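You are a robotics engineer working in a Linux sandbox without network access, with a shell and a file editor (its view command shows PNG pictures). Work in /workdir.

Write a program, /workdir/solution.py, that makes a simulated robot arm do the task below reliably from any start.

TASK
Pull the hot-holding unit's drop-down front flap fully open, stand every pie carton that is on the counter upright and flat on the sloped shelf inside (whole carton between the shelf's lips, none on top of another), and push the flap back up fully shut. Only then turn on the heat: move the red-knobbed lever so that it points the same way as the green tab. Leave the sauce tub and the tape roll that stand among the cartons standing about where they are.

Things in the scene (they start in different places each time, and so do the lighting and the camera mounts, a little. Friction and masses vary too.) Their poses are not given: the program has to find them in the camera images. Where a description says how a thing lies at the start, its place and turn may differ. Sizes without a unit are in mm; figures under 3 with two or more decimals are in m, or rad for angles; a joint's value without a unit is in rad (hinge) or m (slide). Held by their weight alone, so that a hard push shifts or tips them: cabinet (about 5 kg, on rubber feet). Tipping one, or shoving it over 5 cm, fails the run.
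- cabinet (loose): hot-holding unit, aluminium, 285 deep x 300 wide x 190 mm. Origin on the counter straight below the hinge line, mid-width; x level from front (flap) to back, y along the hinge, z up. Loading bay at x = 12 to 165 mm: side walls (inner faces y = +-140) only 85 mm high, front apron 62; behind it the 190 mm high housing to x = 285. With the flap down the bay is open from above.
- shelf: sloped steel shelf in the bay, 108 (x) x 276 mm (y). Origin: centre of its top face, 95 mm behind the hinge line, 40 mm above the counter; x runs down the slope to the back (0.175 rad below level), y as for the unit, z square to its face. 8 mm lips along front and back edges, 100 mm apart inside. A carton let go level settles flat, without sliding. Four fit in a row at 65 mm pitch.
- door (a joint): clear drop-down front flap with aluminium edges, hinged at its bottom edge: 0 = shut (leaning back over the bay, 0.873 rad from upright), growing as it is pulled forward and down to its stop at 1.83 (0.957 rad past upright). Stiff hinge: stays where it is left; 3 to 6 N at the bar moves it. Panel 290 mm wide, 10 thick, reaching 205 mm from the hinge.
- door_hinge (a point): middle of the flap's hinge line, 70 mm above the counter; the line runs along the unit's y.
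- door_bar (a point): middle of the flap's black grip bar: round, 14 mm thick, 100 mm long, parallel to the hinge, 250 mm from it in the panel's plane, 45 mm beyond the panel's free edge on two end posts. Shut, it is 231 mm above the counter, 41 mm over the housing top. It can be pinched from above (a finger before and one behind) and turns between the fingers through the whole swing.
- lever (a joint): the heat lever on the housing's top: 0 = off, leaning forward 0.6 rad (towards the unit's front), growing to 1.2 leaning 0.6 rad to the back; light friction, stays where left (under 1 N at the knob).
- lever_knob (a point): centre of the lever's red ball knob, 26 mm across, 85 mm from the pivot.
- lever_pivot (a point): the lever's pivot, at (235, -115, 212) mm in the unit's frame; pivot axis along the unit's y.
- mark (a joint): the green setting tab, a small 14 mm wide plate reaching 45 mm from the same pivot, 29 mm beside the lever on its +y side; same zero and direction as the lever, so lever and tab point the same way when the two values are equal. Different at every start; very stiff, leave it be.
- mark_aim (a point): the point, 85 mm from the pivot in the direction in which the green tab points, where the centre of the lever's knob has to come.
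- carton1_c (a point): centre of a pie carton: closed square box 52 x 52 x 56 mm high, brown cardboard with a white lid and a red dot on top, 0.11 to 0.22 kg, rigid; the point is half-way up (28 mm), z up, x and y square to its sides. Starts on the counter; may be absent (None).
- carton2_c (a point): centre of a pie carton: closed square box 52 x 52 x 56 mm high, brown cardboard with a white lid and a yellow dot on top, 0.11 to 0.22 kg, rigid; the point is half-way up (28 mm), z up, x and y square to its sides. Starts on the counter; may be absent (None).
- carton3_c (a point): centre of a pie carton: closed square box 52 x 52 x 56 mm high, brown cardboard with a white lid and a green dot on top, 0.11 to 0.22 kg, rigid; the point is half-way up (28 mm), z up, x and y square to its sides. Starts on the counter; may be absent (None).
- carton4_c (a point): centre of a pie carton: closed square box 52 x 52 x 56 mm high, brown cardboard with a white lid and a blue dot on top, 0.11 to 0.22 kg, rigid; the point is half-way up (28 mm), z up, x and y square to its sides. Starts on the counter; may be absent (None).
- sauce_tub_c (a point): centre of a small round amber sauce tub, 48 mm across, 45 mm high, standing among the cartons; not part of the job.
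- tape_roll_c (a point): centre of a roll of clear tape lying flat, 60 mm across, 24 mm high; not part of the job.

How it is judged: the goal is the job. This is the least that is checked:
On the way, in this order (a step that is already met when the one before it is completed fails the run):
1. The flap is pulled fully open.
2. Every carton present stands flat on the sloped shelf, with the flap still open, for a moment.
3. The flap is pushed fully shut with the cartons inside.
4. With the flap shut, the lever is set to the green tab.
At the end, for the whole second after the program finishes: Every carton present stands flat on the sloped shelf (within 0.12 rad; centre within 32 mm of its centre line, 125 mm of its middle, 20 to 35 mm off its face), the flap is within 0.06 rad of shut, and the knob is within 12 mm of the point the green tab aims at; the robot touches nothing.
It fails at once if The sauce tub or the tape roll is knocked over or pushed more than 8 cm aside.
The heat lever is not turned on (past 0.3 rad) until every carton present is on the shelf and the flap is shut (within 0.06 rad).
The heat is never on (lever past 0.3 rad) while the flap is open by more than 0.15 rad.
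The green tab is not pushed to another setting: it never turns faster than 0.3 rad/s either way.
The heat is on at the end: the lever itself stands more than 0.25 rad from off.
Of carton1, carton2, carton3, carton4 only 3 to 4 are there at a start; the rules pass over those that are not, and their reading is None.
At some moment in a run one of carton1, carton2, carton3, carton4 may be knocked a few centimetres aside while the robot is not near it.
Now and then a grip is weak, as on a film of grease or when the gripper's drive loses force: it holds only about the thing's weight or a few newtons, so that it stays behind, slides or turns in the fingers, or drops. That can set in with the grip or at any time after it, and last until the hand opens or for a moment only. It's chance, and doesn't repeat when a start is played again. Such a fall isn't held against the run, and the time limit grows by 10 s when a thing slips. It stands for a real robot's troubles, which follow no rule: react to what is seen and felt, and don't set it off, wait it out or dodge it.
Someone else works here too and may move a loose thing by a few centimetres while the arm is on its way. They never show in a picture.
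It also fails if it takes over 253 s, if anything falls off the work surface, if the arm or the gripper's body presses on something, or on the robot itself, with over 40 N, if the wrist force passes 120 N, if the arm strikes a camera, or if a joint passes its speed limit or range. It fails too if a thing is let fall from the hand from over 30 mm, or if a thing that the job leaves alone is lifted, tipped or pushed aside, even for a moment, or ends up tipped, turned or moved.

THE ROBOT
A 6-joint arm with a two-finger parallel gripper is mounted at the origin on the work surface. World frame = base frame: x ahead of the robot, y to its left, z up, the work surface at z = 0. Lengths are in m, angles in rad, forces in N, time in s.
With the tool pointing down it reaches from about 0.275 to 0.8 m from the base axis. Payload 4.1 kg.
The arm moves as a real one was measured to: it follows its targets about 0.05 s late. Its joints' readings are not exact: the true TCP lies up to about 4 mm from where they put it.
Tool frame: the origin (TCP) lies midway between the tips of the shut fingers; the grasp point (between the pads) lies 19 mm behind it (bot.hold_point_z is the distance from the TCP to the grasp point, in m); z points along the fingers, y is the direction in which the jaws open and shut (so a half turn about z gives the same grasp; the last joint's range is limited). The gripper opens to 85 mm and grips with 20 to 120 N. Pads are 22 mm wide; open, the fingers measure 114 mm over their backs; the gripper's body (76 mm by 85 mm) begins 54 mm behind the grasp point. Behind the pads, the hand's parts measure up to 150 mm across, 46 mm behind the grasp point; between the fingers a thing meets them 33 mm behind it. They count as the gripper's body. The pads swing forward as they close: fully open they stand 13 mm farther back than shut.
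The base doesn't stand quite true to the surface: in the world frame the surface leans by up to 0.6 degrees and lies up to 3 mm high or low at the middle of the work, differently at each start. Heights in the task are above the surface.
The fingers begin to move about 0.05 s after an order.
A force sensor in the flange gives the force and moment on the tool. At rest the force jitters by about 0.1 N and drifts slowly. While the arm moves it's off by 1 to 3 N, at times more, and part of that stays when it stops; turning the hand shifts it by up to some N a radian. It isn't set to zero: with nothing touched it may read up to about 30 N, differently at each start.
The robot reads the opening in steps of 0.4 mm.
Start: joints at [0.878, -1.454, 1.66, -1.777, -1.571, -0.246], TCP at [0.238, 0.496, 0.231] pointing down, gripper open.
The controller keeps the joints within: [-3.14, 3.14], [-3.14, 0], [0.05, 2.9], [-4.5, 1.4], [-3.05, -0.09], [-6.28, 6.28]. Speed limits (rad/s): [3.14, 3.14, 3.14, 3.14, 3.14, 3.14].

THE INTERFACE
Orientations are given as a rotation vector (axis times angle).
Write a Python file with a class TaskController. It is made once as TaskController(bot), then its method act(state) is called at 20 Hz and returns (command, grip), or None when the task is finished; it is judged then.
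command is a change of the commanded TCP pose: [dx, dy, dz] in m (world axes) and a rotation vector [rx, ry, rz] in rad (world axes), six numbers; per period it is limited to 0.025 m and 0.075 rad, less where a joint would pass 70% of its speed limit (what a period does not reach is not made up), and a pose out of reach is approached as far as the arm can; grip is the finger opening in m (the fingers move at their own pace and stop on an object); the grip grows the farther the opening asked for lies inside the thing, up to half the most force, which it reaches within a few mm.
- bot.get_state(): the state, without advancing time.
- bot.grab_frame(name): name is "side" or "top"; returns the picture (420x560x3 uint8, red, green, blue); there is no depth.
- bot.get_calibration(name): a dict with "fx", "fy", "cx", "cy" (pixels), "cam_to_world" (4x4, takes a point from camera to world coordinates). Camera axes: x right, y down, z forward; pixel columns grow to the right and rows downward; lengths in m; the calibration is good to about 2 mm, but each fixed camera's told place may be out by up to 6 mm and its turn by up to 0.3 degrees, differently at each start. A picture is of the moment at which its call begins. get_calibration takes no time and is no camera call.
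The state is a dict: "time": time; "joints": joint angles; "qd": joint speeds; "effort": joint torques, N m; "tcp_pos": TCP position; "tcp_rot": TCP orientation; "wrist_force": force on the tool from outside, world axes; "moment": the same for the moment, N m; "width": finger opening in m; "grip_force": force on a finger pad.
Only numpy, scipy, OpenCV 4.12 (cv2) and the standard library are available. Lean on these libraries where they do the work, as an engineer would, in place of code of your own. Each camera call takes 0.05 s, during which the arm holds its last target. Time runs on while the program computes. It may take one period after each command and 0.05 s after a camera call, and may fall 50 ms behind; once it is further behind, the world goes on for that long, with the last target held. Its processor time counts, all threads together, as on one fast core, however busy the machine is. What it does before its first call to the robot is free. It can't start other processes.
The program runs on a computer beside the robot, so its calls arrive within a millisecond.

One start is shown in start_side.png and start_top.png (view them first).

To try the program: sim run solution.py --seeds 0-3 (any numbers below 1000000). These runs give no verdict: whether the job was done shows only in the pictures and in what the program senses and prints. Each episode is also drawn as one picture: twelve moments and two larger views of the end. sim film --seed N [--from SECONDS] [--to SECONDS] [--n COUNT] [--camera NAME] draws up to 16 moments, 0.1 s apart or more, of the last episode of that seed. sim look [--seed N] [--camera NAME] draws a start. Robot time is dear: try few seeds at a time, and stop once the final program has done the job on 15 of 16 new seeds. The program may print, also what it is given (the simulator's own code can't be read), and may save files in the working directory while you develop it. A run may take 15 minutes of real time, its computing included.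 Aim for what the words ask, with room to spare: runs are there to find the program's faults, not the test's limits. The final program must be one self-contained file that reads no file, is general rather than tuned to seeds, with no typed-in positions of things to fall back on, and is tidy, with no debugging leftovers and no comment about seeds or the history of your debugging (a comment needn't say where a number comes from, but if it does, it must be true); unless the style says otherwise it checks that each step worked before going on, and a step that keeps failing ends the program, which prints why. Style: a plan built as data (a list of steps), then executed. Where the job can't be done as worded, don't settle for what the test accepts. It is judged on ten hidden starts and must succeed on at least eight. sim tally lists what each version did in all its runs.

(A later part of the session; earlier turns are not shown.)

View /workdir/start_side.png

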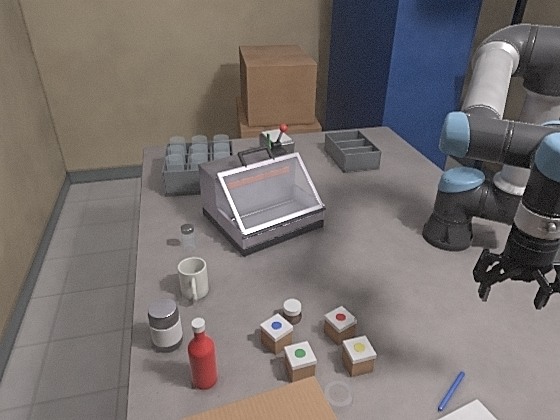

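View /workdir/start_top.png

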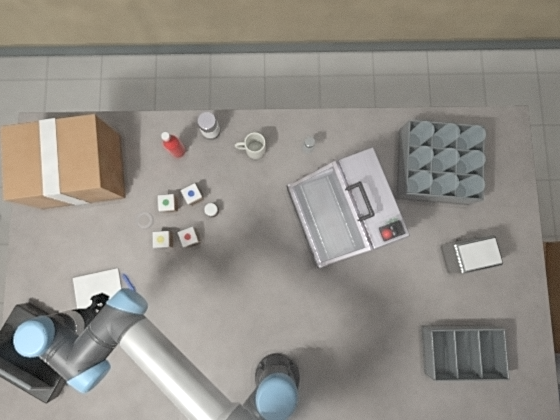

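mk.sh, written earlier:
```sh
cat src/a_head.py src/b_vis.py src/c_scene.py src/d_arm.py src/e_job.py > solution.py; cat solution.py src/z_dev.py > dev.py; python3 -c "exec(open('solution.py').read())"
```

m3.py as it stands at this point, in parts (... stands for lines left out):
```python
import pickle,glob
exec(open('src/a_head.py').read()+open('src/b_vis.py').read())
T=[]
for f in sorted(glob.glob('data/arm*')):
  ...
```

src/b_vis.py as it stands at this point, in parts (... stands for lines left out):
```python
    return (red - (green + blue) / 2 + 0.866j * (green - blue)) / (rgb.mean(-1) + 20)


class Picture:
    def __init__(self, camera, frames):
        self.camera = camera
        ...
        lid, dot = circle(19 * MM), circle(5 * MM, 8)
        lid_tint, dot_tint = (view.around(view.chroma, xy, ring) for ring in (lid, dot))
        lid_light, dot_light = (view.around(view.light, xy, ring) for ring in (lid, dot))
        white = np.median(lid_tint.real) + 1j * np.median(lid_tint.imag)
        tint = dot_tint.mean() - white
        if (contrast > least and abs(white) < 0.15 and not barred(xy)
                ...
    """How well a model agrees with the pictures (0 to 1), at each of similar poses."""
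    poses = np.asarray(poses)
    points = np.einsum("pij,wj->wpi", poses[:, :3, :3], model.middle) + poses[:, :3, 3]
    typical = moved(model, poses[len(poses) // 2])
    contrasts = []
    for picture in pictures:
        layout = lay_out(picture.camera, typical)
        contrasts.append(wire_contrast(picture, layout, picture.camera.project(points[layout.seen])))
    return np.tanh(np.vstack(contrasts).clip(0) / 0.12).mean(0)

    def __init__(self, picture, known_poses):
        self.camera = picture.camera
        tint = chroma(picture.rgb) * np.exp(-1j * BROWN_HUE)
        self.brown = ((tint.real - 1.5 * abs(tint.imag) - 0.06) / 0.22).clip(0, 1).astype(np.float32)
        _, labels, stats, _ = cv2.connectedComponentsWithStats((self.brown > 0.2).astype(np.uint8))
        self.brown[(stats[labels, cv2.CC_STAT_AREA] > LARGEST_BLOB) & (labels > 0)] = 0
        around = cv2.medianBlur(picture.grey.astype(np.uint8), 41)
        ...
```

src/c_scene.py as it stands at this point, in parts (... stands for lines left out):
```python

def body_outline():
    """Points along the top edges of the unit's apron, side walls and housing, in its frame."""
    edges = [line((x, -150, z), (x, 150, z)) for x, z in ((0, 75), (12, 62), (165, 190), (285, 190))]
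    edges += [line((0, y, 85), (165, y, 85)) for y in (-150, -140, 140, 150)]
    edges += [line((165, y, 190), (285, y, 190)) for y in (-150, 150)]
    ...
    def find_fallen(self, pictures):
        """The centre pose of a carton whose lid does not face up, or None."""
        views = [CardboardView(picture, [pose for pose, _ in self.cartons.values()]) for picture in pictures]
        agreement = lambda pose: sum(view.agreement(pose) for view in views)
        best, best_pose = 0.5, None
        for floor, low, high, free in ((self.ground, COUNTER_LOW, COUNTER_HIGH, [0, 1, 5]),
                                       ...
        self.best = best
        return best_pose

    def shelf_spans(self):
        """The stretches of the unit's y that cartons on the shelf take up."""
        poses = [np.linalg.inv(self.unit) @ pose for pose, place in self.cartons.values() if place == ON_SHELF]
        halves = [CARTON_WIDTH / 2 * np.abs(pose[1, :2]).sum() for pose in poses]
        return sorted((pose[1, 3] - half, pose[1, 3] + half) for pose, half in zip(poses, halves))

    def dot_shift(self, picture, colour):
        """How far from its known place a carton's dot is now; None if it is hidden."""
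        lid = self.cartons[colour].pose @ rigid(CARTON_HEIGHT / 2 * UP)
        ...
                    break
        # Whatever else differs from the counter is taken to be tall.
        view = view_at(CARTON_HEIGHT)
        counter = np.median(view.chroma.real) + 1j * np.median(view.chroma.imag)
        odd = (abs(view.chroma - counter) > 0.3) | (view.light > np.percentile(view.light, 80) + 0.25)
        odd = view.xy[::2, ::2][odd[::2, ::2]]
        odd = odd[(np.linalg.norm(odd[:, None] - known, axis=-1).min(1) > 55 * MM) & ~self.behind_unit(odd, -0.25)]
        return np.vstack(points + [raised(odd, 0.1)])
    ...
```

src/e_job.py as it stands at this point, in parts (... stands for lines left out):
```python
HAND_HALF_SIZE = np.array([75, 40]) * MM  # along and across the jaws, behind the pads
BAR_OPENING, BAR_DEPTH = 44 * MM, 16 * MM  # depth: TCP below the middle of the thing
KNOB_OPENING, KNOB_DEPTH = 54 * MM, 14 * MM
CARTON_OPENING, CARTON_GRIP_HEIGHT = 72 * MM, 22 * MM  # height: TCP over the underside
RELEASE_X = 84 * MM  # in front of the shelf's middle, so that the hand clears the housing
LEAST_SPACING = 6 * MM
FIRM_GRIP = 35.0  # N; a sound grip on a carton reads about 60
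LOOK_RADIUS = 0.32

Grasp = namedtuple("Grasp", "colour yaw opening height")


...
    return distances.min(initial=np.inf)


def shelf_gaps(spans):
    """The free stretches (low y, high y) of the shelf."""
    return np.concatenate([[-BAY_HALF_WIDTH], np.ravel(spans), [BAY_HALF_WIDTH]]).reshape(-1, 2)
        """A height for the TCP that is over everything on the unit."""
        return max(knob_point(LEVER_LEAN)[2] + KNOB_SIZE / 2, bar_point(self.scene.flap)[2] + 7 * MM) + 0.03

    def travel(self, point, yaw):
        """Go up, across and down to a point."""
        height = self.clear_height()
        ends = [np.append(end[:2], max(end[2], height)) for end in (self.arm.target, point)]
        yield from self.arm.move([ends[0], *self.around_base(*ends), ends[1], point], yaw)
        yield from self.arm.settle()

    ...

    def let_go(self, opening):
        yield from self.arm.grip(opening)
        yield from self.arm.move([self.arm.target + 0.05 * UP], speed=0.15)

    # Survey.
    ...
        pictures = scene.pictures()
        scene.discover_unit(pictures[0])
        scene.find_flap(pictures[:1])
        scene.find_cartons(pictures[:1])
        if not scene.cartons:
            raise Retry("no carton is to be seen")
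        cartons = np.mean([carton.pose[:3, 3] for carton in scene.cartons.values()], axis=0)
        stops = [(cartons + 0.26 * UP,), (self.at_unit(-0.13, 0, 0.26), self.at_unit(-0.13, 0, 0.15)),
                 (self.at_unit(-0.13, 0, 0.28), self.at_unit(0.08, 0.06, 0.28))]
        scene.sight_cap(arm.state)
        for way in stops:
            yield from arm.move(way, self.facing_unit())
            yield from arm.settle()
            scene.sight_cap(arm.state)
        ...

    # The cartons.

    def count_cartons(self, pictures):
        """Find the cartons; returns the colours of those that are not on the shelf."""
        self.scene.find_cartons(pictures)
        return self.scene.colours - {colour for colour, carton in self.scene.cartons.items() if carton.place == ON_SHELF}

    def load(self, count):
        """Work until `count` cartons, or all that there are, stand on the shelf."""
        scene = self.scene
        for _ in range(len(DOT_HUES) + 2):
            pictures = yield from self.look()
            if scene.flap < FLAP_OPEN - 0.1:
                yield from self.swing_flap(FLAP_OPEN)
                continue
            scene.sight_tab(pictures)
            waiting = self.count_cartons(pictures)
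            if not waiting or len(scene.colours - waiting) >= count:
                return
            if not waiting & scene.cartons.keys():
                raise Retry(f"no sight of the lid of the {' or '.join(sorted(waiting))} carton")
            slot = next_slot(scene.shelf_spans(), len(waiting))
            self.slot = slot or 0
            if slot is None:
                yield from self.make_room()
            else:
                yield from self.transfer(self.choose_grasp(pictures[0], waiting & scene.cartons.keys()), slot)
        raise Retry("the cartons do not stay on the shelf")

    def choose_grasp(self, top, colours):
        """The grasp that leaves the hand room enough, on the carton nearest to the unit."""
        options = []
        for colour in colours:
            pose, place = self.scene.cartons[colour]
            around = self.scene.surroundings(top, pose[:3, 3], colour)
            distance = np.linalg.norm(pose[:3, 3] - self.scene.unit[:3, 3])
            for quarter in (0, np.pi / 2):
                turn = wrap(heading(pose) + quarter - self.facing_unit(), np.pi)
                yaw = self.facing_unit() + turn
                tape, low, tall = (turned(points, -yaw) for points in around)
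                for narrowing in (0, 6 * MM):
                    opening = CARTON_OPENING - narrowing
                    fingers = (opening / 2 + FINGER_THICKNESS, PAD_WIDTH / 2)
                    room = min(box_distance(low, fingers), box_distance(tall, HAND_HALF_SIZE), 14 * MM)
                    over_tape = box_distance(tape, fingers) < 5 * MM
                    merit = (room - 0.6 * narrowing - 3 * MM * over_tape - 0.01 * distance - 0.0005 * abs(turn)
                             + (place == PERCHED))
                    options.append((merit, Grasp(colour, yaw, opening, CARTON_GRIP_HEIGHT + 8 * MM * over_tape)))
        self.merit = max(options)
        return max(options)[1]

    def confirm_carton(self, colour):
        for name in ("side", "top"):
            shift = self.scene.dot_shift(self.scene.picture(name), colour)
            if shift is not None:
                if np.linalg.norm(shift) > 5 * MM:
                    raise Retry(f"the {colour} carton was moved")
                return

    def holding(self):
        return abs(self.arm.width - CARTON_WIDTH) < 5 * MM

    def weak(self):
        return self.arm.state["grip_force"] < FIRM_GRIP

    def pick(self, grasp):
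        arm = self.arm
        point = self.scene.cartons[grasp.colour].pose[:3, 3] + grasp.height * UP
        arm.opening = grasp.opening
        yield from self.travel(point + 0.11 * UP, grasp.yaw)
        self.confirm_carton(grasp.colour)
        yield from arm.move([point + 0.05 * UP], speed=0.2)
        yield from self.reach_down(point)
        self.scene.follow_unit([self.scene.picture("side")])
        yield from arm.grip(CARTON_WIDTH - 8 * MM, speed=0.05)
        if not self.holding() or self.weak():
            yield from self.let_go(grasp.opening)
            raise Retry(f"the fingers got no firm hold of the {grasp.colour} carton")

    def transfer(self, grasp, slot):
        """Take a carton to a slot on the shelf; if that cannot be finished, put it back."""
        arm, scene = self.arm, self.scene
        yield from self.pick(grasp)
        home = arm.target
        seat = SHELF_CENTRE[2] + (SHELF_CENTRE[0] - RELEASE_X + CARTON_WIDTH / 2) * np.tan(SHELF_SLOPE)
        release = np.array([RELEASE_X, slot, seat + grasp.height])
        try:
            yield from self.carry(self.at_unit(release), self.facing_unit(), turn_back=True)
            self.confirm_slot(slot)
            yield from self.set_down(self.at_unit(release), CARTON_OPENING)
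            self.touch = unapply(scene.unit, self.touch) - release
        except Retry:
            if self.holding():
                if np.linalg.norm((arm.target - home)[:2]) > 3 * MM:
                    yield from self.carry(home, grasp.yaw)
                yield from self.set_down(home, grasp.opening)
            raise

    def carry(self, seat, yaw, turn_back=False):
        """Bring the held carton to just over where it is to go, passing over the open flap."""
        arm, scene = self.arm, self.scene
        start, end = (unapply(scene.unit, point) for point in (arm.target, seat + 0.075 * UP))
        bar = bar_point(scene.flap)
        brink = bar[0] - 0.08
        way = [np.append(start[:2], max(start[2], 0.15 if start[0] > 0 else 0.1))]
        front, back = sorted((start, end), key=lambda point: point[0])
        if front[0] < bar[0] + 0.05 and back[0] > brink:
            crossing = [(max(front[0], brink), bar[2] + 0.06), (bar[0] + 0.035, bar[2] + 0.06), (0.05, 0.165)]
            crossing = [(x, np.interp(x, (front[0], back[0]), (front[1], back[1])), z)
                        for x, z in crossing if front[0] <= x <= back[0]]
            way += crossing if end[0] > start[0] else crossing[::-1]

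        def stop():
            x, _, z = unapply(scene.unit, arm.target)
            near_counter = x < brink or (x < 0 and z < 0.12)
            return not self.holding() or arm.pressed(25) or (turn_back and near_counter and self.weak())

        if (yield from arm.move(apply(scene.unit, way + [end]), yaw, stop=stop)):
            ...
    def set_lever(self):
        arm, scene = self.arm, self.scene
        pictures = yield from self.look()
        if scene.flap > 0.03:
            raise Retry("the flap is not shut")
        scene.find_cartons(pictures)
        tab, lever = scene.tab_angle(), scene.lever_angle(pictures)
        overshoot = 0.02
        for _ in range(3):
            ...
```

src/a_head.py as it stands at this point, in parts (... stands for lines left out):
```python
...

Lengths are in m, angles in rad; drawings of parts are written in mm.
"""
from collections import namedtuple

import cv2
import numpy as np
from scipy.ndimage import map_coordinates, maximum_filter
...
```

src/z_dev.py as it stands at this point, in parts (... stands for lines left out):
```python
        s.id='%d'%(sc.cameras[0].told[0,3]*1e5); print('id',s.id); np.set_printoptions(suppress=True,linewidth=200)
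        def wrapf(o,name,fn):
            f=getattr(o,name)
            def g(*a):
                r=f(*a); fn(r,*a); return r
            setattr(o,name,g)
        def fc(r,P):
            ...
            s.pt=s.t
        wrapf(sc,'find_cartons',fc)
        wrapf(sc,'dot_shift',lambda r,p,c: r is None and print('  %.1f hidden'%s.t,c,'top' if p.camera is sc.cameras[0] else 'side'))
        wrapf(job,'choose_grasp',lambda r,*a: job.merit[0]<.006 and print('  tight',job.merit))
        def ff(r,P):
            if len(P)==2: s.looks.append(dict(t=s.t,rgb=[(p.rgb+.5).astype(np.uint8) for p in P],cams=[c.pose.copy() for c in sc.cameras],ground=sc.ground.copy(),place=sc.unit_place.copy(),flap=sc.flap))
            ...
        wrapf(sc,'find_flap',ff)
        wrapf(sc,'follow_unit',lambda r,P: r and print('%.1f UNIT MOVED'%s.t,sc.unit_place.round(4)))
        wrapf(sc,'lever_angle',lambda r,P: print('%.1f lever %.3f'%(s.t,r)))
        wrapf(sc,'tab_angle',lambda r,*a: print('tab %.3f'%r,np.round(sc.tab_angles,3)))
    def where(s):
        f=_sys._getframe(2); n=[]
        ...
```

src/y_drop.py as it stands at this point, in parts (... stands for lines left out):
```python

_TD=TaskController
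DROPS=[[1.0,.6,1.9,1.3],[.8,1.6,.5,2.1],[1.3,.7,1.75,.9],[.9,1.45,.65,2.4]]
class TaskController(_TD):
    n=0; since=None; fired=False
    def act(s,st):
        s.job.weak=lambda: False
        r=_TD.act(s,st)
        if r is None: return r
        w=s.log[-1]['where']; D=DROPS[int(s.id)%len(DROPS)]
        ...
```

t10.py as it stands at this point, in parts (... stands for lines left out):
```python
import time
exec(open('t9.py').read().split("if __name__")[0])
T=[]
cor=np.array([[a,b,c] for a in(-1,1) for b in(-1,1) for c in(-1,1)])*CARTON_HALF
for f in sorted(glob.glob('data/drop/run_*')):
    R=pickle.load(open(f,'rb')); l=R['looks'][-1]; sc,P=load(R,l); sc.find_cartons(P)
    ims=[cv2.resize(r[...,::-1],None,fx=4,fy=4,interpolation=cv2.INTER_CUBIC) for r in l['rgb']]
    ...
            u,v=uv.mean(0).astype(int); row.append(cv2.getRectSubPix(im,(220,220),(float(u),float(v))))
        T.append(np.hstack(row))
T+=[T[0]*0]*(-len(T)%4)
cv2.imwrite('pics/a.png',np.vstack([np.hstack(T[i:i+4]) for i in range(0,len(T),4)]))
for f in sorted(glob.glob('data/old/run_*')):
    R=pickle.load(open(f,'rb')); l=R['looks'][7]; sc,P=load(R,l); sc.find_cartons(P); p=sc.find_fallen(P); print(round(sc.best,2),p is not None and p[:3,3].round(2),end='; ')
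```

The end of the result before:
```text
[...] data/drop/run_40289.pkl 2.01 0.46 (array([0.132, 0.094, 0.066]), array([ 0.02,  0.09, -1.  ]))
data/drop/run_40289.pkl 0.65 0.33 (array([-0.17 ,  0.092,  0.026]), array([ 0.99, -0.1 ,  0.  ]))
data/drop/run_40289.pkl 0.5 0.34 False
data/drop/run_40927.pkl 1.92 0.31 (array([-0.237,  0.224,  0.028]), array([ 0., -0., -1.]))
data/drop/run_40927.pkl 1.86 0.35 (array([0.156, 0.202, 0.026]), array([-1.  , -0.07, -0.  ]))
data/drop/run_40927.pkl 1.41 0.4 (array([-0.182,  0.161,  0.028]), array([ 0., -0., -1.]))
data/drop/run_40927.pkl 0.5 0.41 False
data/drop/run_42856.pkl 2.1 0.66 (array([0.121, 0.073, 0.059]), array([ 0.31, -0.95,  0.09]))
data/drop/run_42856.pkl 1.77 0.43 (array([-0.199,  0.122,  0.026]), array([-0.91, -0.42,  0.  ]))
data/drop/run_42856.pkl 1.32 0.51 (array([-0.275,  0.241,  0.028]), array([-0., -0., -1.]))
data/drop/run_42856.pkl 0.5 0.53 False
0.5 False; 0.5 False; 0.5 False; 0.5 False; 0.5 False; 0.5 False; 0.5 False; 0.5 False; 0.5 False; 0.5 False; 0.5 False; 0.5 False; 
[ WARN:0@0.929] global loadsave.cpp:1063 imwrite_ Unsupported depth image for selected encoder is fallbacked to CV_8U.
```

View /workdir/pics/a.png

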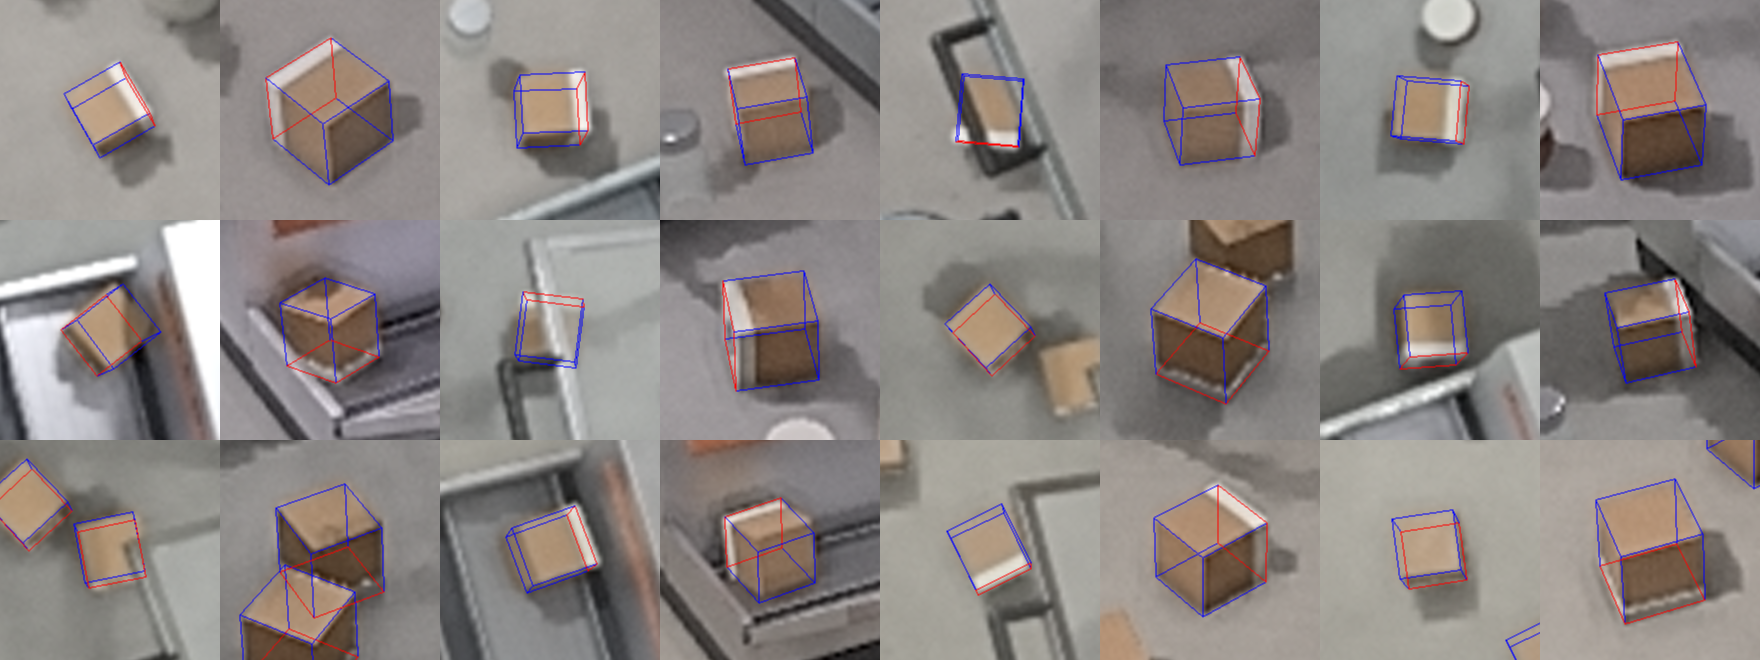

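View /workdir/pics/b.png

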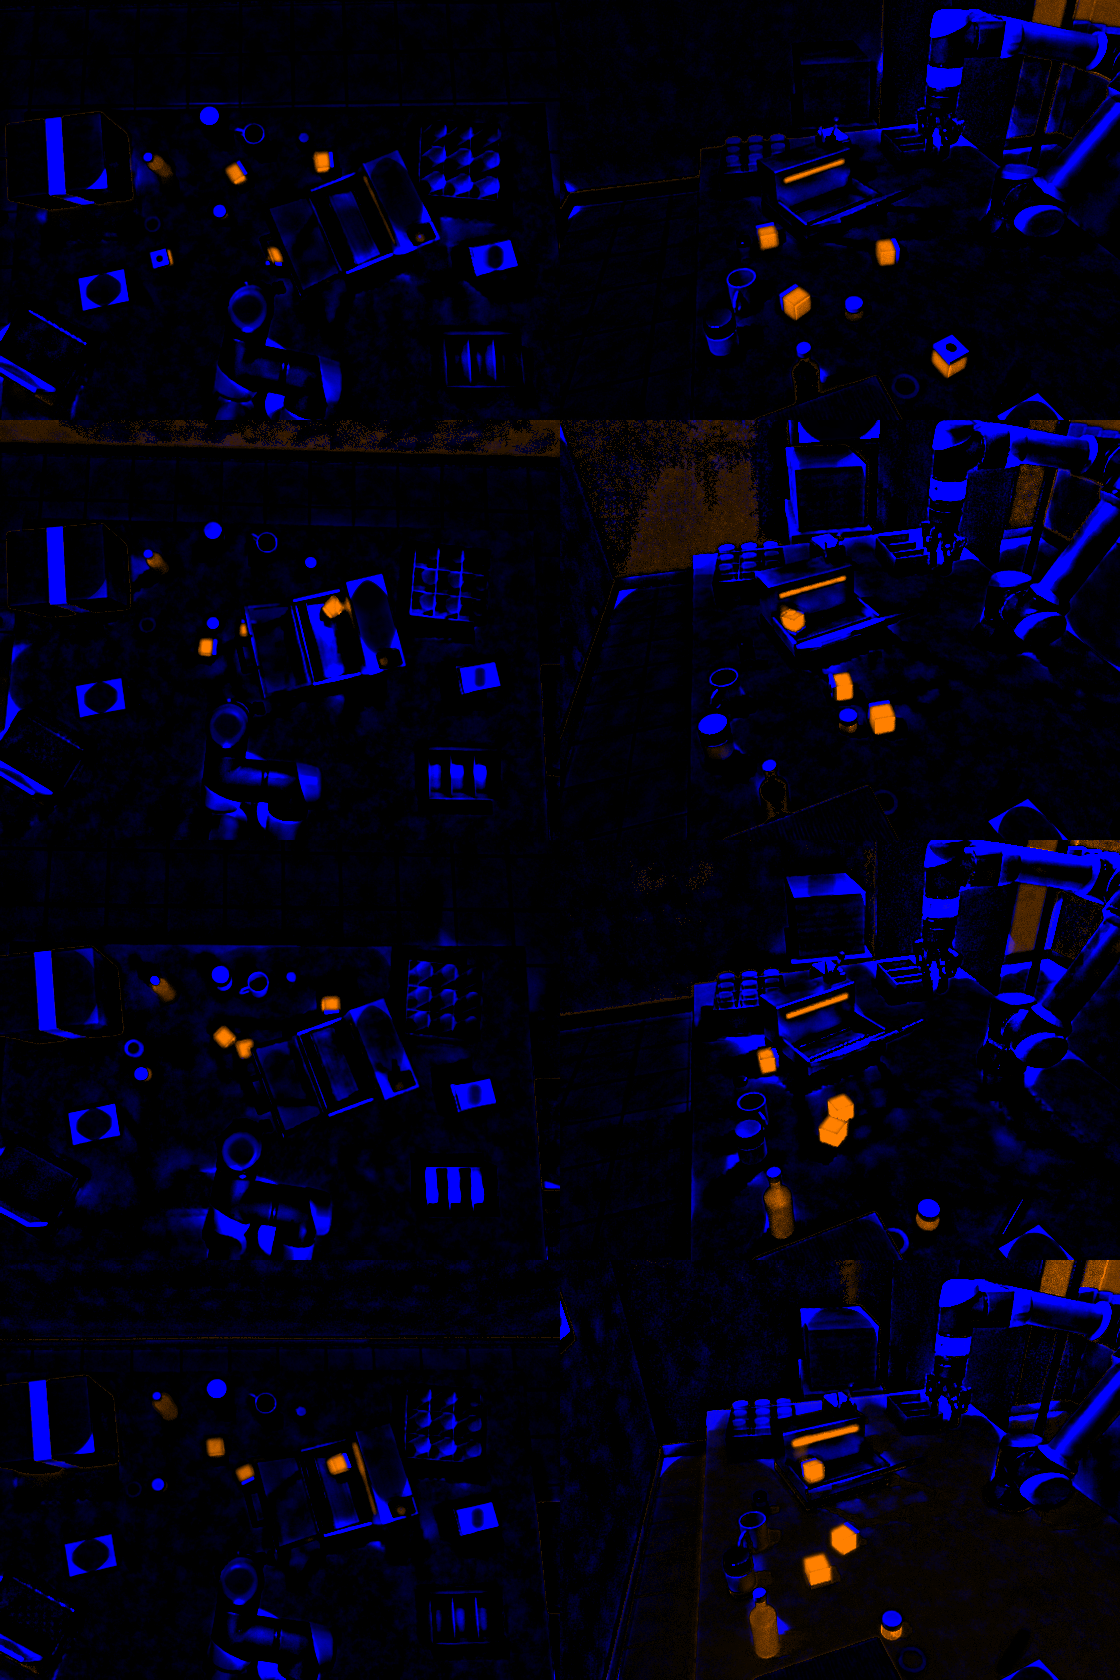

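```bash
cd /workdir; python3 - <<'E'
s=open('src/b_vis.py').read()
s=s.replace('''        tint = chroma(picture.rgb) * np.exp(-1j * BROWN_HUE)
''','''        tint = chroma(picture.rgb)
        tint = (tint - typical(tint[len(tint) // 2:])) * np.exp(-1j * BROWN_HUE)
''').replace("1.5 * abs(tint.imag) - 0.06) / 0.22","2.2 * abs(tint.imag) - 0.03) / 0.2")
s=s.replace("class Picture:","def typical(tints):\n    return np.median(tints.real) + 1j * np.median(tints.imag)\n\n\nclass Picture:")
s=s.replace("white = np.median(lid_tint.real) + 1j * np.median(lid_tint.imag)","white = typical(lid_tint)")
s=s.replace("    typical = moved(model, poses[len(poses) // 2])\n","    midway = moved(model, poses[len(poses) // 2])\n").replace("lay_out(picture.camera, typical)","lay_out(picture.camera, midway)")
s+='''
def fit_fallen(views, floor, xy, level):
    """The best (agreement, pose) for a carton on its side or on its lid near a point on a floor.

    Unless it is known to lie `level` on the floor, its height and lean are sought as well.
    """
    free = [0, 1, 5] if level else list(range(6))
    fits = []
    for flip, height, quarters in ((np.pi / 2, CARTON_WIDTH, 4), (np.pi, CARTON_HEIGHT, 1)):
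        def placed(values):
            change = np.zeros(6)
            change[free] = values
            centre = np.append(xy, height / 2) + change[:3] * 40 * MM
            return floor @ rigid(centre, (*change[3:5], 0)) @ planar(0, 0, change[5]) @ rigid(turn=(flip, 0, 0))

        def misfit(values):
            pose = placed(values)
            return -sum(view.agreement(pose) for view in views)

        for quarter in range(quarters):
            yaws = (quarter + np.arange(0, 1, 0.2)) * np.pi / 2
            start = min((np.append(np.zeros(len(free) - 1), yaw) for yaw in yaws), key=misfit)
            options = {"initial_simplex": np.vstack([start, start + 0.2 * np.eye(len(free))]),
                       "xatol": 0.02, "fatol": 0.005, "maxfev": 250}
            fit = minimize(misfit, start, method="Nelder-Mead", options=options)
            fits.append((-fit.fun, placed(fit.x)))
    return max(fits, key=lambda fit: fit[0])

'''
open('src/b_vis.py','w').write(s)
s=open('src/c_scene.py').read()
a=s.index("        agreement = lambda pose"); b=s.index("    def shelf_spans")
s=s[:a]+'''        fits = [(0.4, None)]
        for floor, low, high, level in ((self.ground, COUNTER_LOW, COUNTER_HIGH, True),
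                                        (self.unit @ SHELF, (-0.11, -0.14), (0.07, 0.14), False)):
            middle = floor @ rigid(CARTON_WIDTH / 2 * UP)
            plan = PlanView(pictures[0], middle, low, high)
            points = apply(middle, np.dstack([plan.xy, np.zeros(plan.light.shape)]))
            top, side = (sample(view.brown, view.camera.project(points)) for view in views)
            blobs = plan.annulus_mean((top + side) / 2, 0, 22 * MM) - plan.annulus_mean(top, 50 * MM, 65 * MM)
            fits += [fit_fallen(views, floor, plan.xy[cell], level) for cell in plan.peaks(blobs, 0.25)[:3]]
        self.best = max(fits, key=lambda fit: fit[0])[0]
        return max(fits, key=lambda fit: fit[0])[1]

'''+s[b:]
s=s.replace('''        counter = np.median(view.chroma.real) + 1j * np.median(view.chroma.imag)
        odd = (abs(view.chroma - counter) > 0.3) | (view.light > np.percentile(view.light, 80) + 0.25)
''','''        odd = (abs(view.chroma - typical(view.chroma)) > 0.2) | (view.light > np.percentile(view.light, 80) + 0.25)
''').replace("((0, 75), (12, 62), (165, 190), (285, 190))","((0, 75), (12, 62), (165, 130), (165, 190), (285, 190))")
s=s.replace("    def dot_shift(",'''    def in_bay(self, colour):
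        x, y, _ = unapply(self.unit, self.cartons[colour].pose[:3, 3])
        return 0 < x < 0.2 and abs(y) < 0.15

    def under_flap(self, colour):
        """Whether the open flap would keep the hand from a carton on the counter."""
        centre = unapply(self.unit, self.cartons[colour].pose[:3, 3])
        overhead = flap_outline(FLAP_OPEN)
        overhead = overhead[overhead[:, 2] > 0.09]
        return centre[2] < 0.04 and np.linalg.norm((overhead - centre)[:, :2], axis=1).min() < 0.075

    def dot_shift(''')
open('src/c_scene.py','w').write(s)

s=open('src/e_job.py').read()
s=s.replace('Grasp = namedtuple("Grasp", "colour yaw opening height")','''TIPPING_TILT = 1.08  # far enough for a carton to drop onto its next face

Grasp = namedtuple("Grasp", "colour point yaw tilt opening")''').replace("LOOK_RADIUS = 0.32\n\nTIPP","LOOK_RADIUS = 0.32\nTIPP")
s=s.replace("CARTON_OPENING, CARTON_GRIP_HEIGHT = 72 * MM, 22 * MM  # height: TCP over the underside","CARTON_OPENING, CARTON_DEPTH = 72 * MM, 6 * MM")
s=s.replace("def shelf_gaps",'''def hand_room(obstacles, grasp):
    """The room left beside the open fingers and the hand on their way in to a grasp."""
    local = hand_turn(grasp.yaw, grasp.tilt).inv().apply(obstacles - grasp.point)
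    plan, behind = local[:, [1, 0]], -local[:, 2]
    fingers = (grasp.opening / 2 + FINGER_THICKNESS, PAD_WIDTH / 2)
    return min(box_distance(plan[behind > -2 * MM], fingers), box_distance(plan[behind > 50 * MM], HAND_HALF_SIZE))


def tipping_room(obstacles, spot):
    """The room around a spot, and behind it for the arm when the hand is tilted to point outwards."""
    plan = turned((obstacles - spot)[:, :2], -np.arctan2(spot[1], spot[0]))
    height = obstacles[:, 2]
    return min(box_distance(plan - (-0.03, 0), (0.09, 0.075)),
               box_distance(plan[height > 0.07] - (-0.12, 0), (0.16, 0.075)),
               box_distance(plan[height > 0.15] - (-0.3, -0.06), (0.1, 0.14)))


def shelf_gaps''')
a=s.index("    def count_cartons"); b=s.index("    def confirm_carton")
s=s[:a]+'''    def load(self, count):
        """Work until `count` cartons, or all that there are, stand on the shelf."""
        scene = self.scene
        for _ in range(10):
            pictures = yield from self.look()
            scene.find_cartons(pictures)
            for colour in sorted(scene.colours - scene.cartons.keys()):
                pose = scene.find_fallen(pictures)
                if pose is None:
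                    raise Retry(f"the {colour} carton is not to be seen")
                scene.cartons[colour] = Carton(pose, ASTRAY)
            waiting = [colour for colour, carton in scene.cartons.items() if carton.place != ON_SHELF]
            strays = [colour for colour in waiting if scene.cartons[colour].place == ASTRAY or scene.under_flap(colour)]
            is_open = scene.flap > FLAP_OPEN - 0.1
            if strays and scene.under_flap(strays[0]) and scene.flap > FLAP_LEAN:
                yield from self.swing_flap(FLAP_SHUT)
            elif strays and (is_open or not scene.in_bay(strays[0])):
                yield from self.rescue(pictures[0], strays[0])
            elif not is_open:
                yield from self.swing_flap(FLAP_OPEN)
            elif not waiting or len(scene.cartons) - len(waiting) >= count:
                scene.sight_tab(pictures)
                return
            elif (slot := next_slot(scene.shelf_spans(), len(waiting))) is None:
                yield from self.make_room()
            else:
                self.slot = slot
                yield from self.transfer(self.choose_grasp(pictures[0], waiting), slot)
        raise Retry("the cartons do not get onto the shelf")

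    def choose_grasp(self, top, colours, tilts=(0.0,)):
        """The plainest grasp that leaves the hand room enough, on the carton nearest to the unit."""
        options = []
        ahead = self.facing_unit()
        for colour in colours:
            pose = self.scene.cartons[colour].pose
            obstacles = self.scene.obstacles(top, pose[:3, 3], 0.16, colour)
            distance = np.linalg.norm(pose[:3, 3] - self.scene.unit[:3, 3])
            level_axes = np.argsort(abs(pose[2, :3]))[:2]
            for axis, tilt, narrower, higher in product(level_axes, tilts, (0, 6 * MM), (0, 8 * MM)):
                turn = wrap(np.arctan2(pose[1, axis], pose[0, axis]) - ahead, np.pi)
                point = pose[:3, 3] + (higher - CARTON_DEPTH) * UP
                grasp = Grasp(colour, point, ahead + turn, tilt, CARTON_OPENING - narrower)
                along_lid = axis == 2  # so held, a fallen carton cannot be tipped upright
                cost = (0.6 * narrower + 0.3 * higher + 0.01 * distance + 0.0005 * abs(turn)
                        + 0.01 * abs(tilt) + 6 * MM * along_lid)
                options.append((min(hand_room(obstacles, grasp), 14 * MM) - cost, grasp))
        self.merit = max(options, key=lambda option: option[0])
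        return max(options, key=lambda option: option[0])[1]

'''+s[b:]
a=s.index("    def pick(self"); b=s.index("    def transfer")
s=s[:a]+'''    def pick(self, grasp):
        arm, scene = self.arm, self.scene
        back = hand_turn(grasp.yaw, grasp.tilt).apply(-UP)
        arm.opening = grasp.opening
        yield from self.travel(grasp.point + 0.11 * back, grasp.yaw, grasp.tilt)
        if scene.cartons[grasp.colour].place == ON_COUNTER:
            self.confirm_carton(grasp.colour)
        yield from arm.move([grasp.point + 0.055 * back], speed=0.2)
        yield from self.reach_down(grasp.point)
        scene.follow_unit([scene.picture("side")])
        yield from arm.grip(CARTON_WIDTH - 8 * MM, speed=0.05)
        if not self.holding() or self.weak():
            yield from self.let_go(grasp.opening)
            raise Retry(f"the fingers got no firm hold of the {grasp.colour} carton")

    def rescue(self, top, colour):
        """Fetch a stray carton to a clear spot on the counter, tipping it a quarter turn if it has fallen."""
        arm, scene = self.arm, self.scene
        grasp = self.choose_grasp(top, [colour], tilts=(0.0, -0.45, 0.45))
        spot = self.clear_spot(top, colour)
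        lid = hand_turn(grasp.yaw, 0).inv().apply(scene.cartons[colour].pose[:3, 2])
        yaw, tilt = grasp.yaw, 0.0
        if grasp.tilt == 0 and lid[2] > -0.7 and abs(lid[1]) < 0.7:
            # With the lid facing away from the base, a tilt of the hand outwards turns it up.
            sense = -1 if lid[0] < -0.7 else 1
            yaw += wrap(np.arctan2(spot[1], spot[0]) - sense * np.pi / 2 - yaw)
            tilt = sense * TIPPING_TILT
        yield from self.pick(grasp)
        yield from arm.move([arm.target + 0.1 * arm.turn.apply(-UP)], speed=0.2)
        yield from self.travel(spot + 0.2 * UP, yaw)
        yield from arm.move([spot + 0.09 * UP], yaw, tilt, speed=0.1)
        if not self.holding():
            raise Retry("the carton slipped from the fingers")
        yield from self.set_down(spot + (0.035 if tilt else 0.026) * UP, FULL_OPENING)
        yield from arm.move([spot + 0.2 * UP], yaw, speed=0.15)

    def clear_spot(self, top, skip):
        """The roomiest spot on the stretch of counter in front of the open flap."""
        middle = self.at_unit(-0.42, 0.1, 0)
        obstacles = self.scene.obstacles(top, middle, 0.26, skip)
        obstacles = np.vstack([obstacles, apply(self.scene.unit, flap_outline(FLAP_OPEN))])
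        shifts = np.arange(-0.14, 0.15, 0.02)
        spots = [middle + (x, y, 0) for x, y in product(shifts, shifts)]
        spots = [spot for spot in spots if 0.5 < np.linalg.norm(spot[:2]) < 0.7]
        spot = max(spots, key=lambda spot: tipping_room(obstacles, spot))
        self.spot = spot, tipping_room(obstacles, spot)
        if tipping_room(obstacles, spot) < -0.02:
            raise Retry("there is no clear spot on the counter")
        return spot

'''+s[b:]
s=s.replace("seat + grasp.height])","seat + height])").replace("        home = arm.target\n","        home = arm.target\n        height = home[2] - scene.cartons[grasp.colour].pose[2, 3] + CARTON_HEIGHT / 2\n")
s=s.replace("def travel(self, point, yaw):","def travel(self, point, yaw, tilt=0.0):").replace("ends[1], point], yaw)","ends[1], point], yaw, tilt)")
s=s.replace("yield from self.arm.move([self.arm.target + 0.05 * UP], speed=0.15)","yield from self.arm.move([self.arm.target + 0.05 * self.arm.turn.apply(-UP)], speed=0.15)")
s=s.replace("return abs(self.arm.width - CARTON_WIDTH) < 5 * MM","return CARTON_WIDTH - 5 * MM < self.arm.width < CARTON_HEIGHT + 3 * MM")
s=s.replace('''        if scene.flap > 0.03:
            raise Retry("the flap is not shut")
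        scene.find_cartons(pictures)
''','''        scene.find_cartons(pictures[:1])
        astray = any(carton.place != ON_SHELF for carton in scene.cartons.values())
        if astray or scene.flap > 0.03:
            if scene.lever_angle(pictures) < 0.25:
                if astray:
                    yield from self.load(len(DOT_HUES))
                yield from self.swing_flap(FLAP_SHUT)
            raise Retry("the unit was not ready for the heat")
''')
open('src/e_job.py','w').write(s)
s=open('src/a_head.py').read()
s=s.replace("from collections import namedtuple\n","from collections import namedtuple\nfrom itertools import product\n")
open('src/a_head.py','w').write(s)
s=open('src/z_dev.py').read()
s=s.replace("        wrapf(sc,'tab_angle'","        wrapf(sc,'find_fallen',lambda r,P: print('  fallen %.2f'%sc.best,r is not None and (unapply(sc.unit,r[:3,3]).round(3),r[:3,2].round(2))))\n        wrapf(job,'clear_spot',lambda r,*a: print('  spot',job.spot,job.merit))\n        wrapf(sc,'tab_angle'").replace("def g(*a):\n                r=f(*a)","def g(*a,**k):\n                r=f(*a,**k)").replace("job.merit[0]<.006","job.merit[0]<.002")
open('src/z_dev.py','w').write(s)
s=open('src/y_drop.py').read()
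s=s.replace("DROPS=[[1.0,.6,1.9,1.3],[.8,1.6,.5,2.1],[1.3,.7,1.75,.9],[.9,1.45,.65,2.4]]","DROPS=[[9,1.0],[1.6],[9,9,.65],[9,2.05]]").replace("        s.job.weak=lambda: False\n","")
open('src/y_drop.py','w').write(s)
E
sh mk.sh; OMP_NUM_THREADS=1 python3 t10.py; cat > t12.py <<'E'
exec(open('t9.py').read().split("if __name__")[0])
T=[]
for f in sorted(glob.glob('data/old/run_*'))[:8]+sorted(glob.glob('data/drop/run_*')):
    R=pickle.load(open(f,'rb')); l=[l for l in R['looks'] if l['flap']>1.7][-1 if 'drop' in f else 0]; sc,P=load(R,l); sc.find_cartons(P); j=Job(None,sc)
    if 'drop' in f:
      for k in range(3): sc.cartons[k]=Carton(sc.find_fallen(P),ASTRAY)
    im=cv2.resize(l['rgb'][0][...,::-1],None,fx=2,fy=2,interpolation=cv2.INTER_CUBIC); pr=lambda p:(sc.cameras[0].project(p)*2+.5).round().astype(int)
    c0=list(sc.cartons)[0]
    for p in sc.obstacles(P[0],j.at_unit(-.42,.1,0),.26,c0): cv2.circle(im,pr(p),0,(0,0,255) if p[2]>.07 else (255,0,0))
    for c in sc.cartons:
        g=j.choose_grasp(P[0],[c],(0.,-.45,.45) if 'drop' in f else (0.,)); d=np.array([np.cos(g.yaw),np.sin(g.yaw),0])*.05
        cv2.line(im,pr(g.point-d),pr(g.point+d),(0,255,0),2); cv2.putText(im,'%.0f%s t%.1f'%(j.merit[0]*1e3,'U'*int(sc.under_flap(c)),g.tilt),pr(g.point),0,.4,(0,0,0))
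    try: sp=j.clear_spot(P[0],c0)
    except Retry: sp=j.spot[0]
    cv2.circle(im,pr(sp),12,(0,255,255),2); cv2.putText(im,'%.0f'%(j.spot[1]*1e3),pr(sp)+12,0,.5,(0,255,255))
    T.append(im[200:620,180:780])
cv2.imwrite('pics/a.png',np.vstack([np.hstack(T[i:i+3]) for i in range(0,12,3)]))
E
python3 t12.py
```

View /workdir/pics/a.png

```text
data/drop/run_39472.pkl 1.98 0.45 (array([-0.202,  0.312,  0.026]), array([ 0.51, -0.86, -0.  ]))
data/drop/run_39472.pkl 1.92 0.49 (array([0.093, 0.231, 0.026]), array([ 0.03, -1.  , -0.  ]))
data/drop/run_39472.pkl 1.38 0.58 (array([-0.189, -0.009,  0.026]), array([-1. ,  0.1,  0. ]))
data/drop/run_39472.pkl 0.4 0.59 False
data/drop/run_40289.pkl 2.51 0.68 (array([-0.321,  0.06 ,  0.026]), array([-0.01, -1.  ,  0.  ]))
data/drop/run_40289.pkl 2.41 0.68 (array([0.13 , 0.093, 0.067]), array([-0.01,  0.04, -1.  ]))
data/drop/run_40289.pkl 1.01 0.57 (array([-0.173,  0.093,  0.026]), array([ 1.  , -0.04, -0.  ]))
data/drop/run_40289.pkl 0.4 0.58 False
data/drop/run_40927.pkl 2.26 0.49 (array([-0.237,  0.224,  0.028]), array([ 0., -0., -1.]))
data/drop/run_40927.pkl 2.15 0.5 (array([0.155, 0.202, 0.026]), array([-1.  , -0.07, -0.  ]))
data/drop/run_40927.pkl 1.7 0.53 (array([-0.182,  0.161,  0.028]), array([ 0., -0., -1.]))
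data/drop/run_40927.pkl 0.4 0.53 False
data/drop/run_42856.pkl 1.63 0.64 (array([0.123, 0.072, 0.058]), array([ 0.32, -0.94,  0.15]))
data/drop/run_42856.pkl 1.53 0.64 (array([-0.198,  0.122,  0.026]), array([-0.92, -0.4 ,  0.  ]))
data/drop/run_42856.pkl 0.95 0.71 (array([-0.274,  0.241,  0.028]), array([-0., -0., -1.]))
data/drop/run_42856.pkl 0.4 0.74 False
0.4 False; 0.44 [ 0.63 -0.2   0.02]; 0.4 False; 0.4 False; 0.4 False; 0.4 False; 0.4 False; 0.45 [ 0.56 -0.19 -0.  ]; 0.4 False; 0.4 False; 0.4 False; 0.4 False;
```

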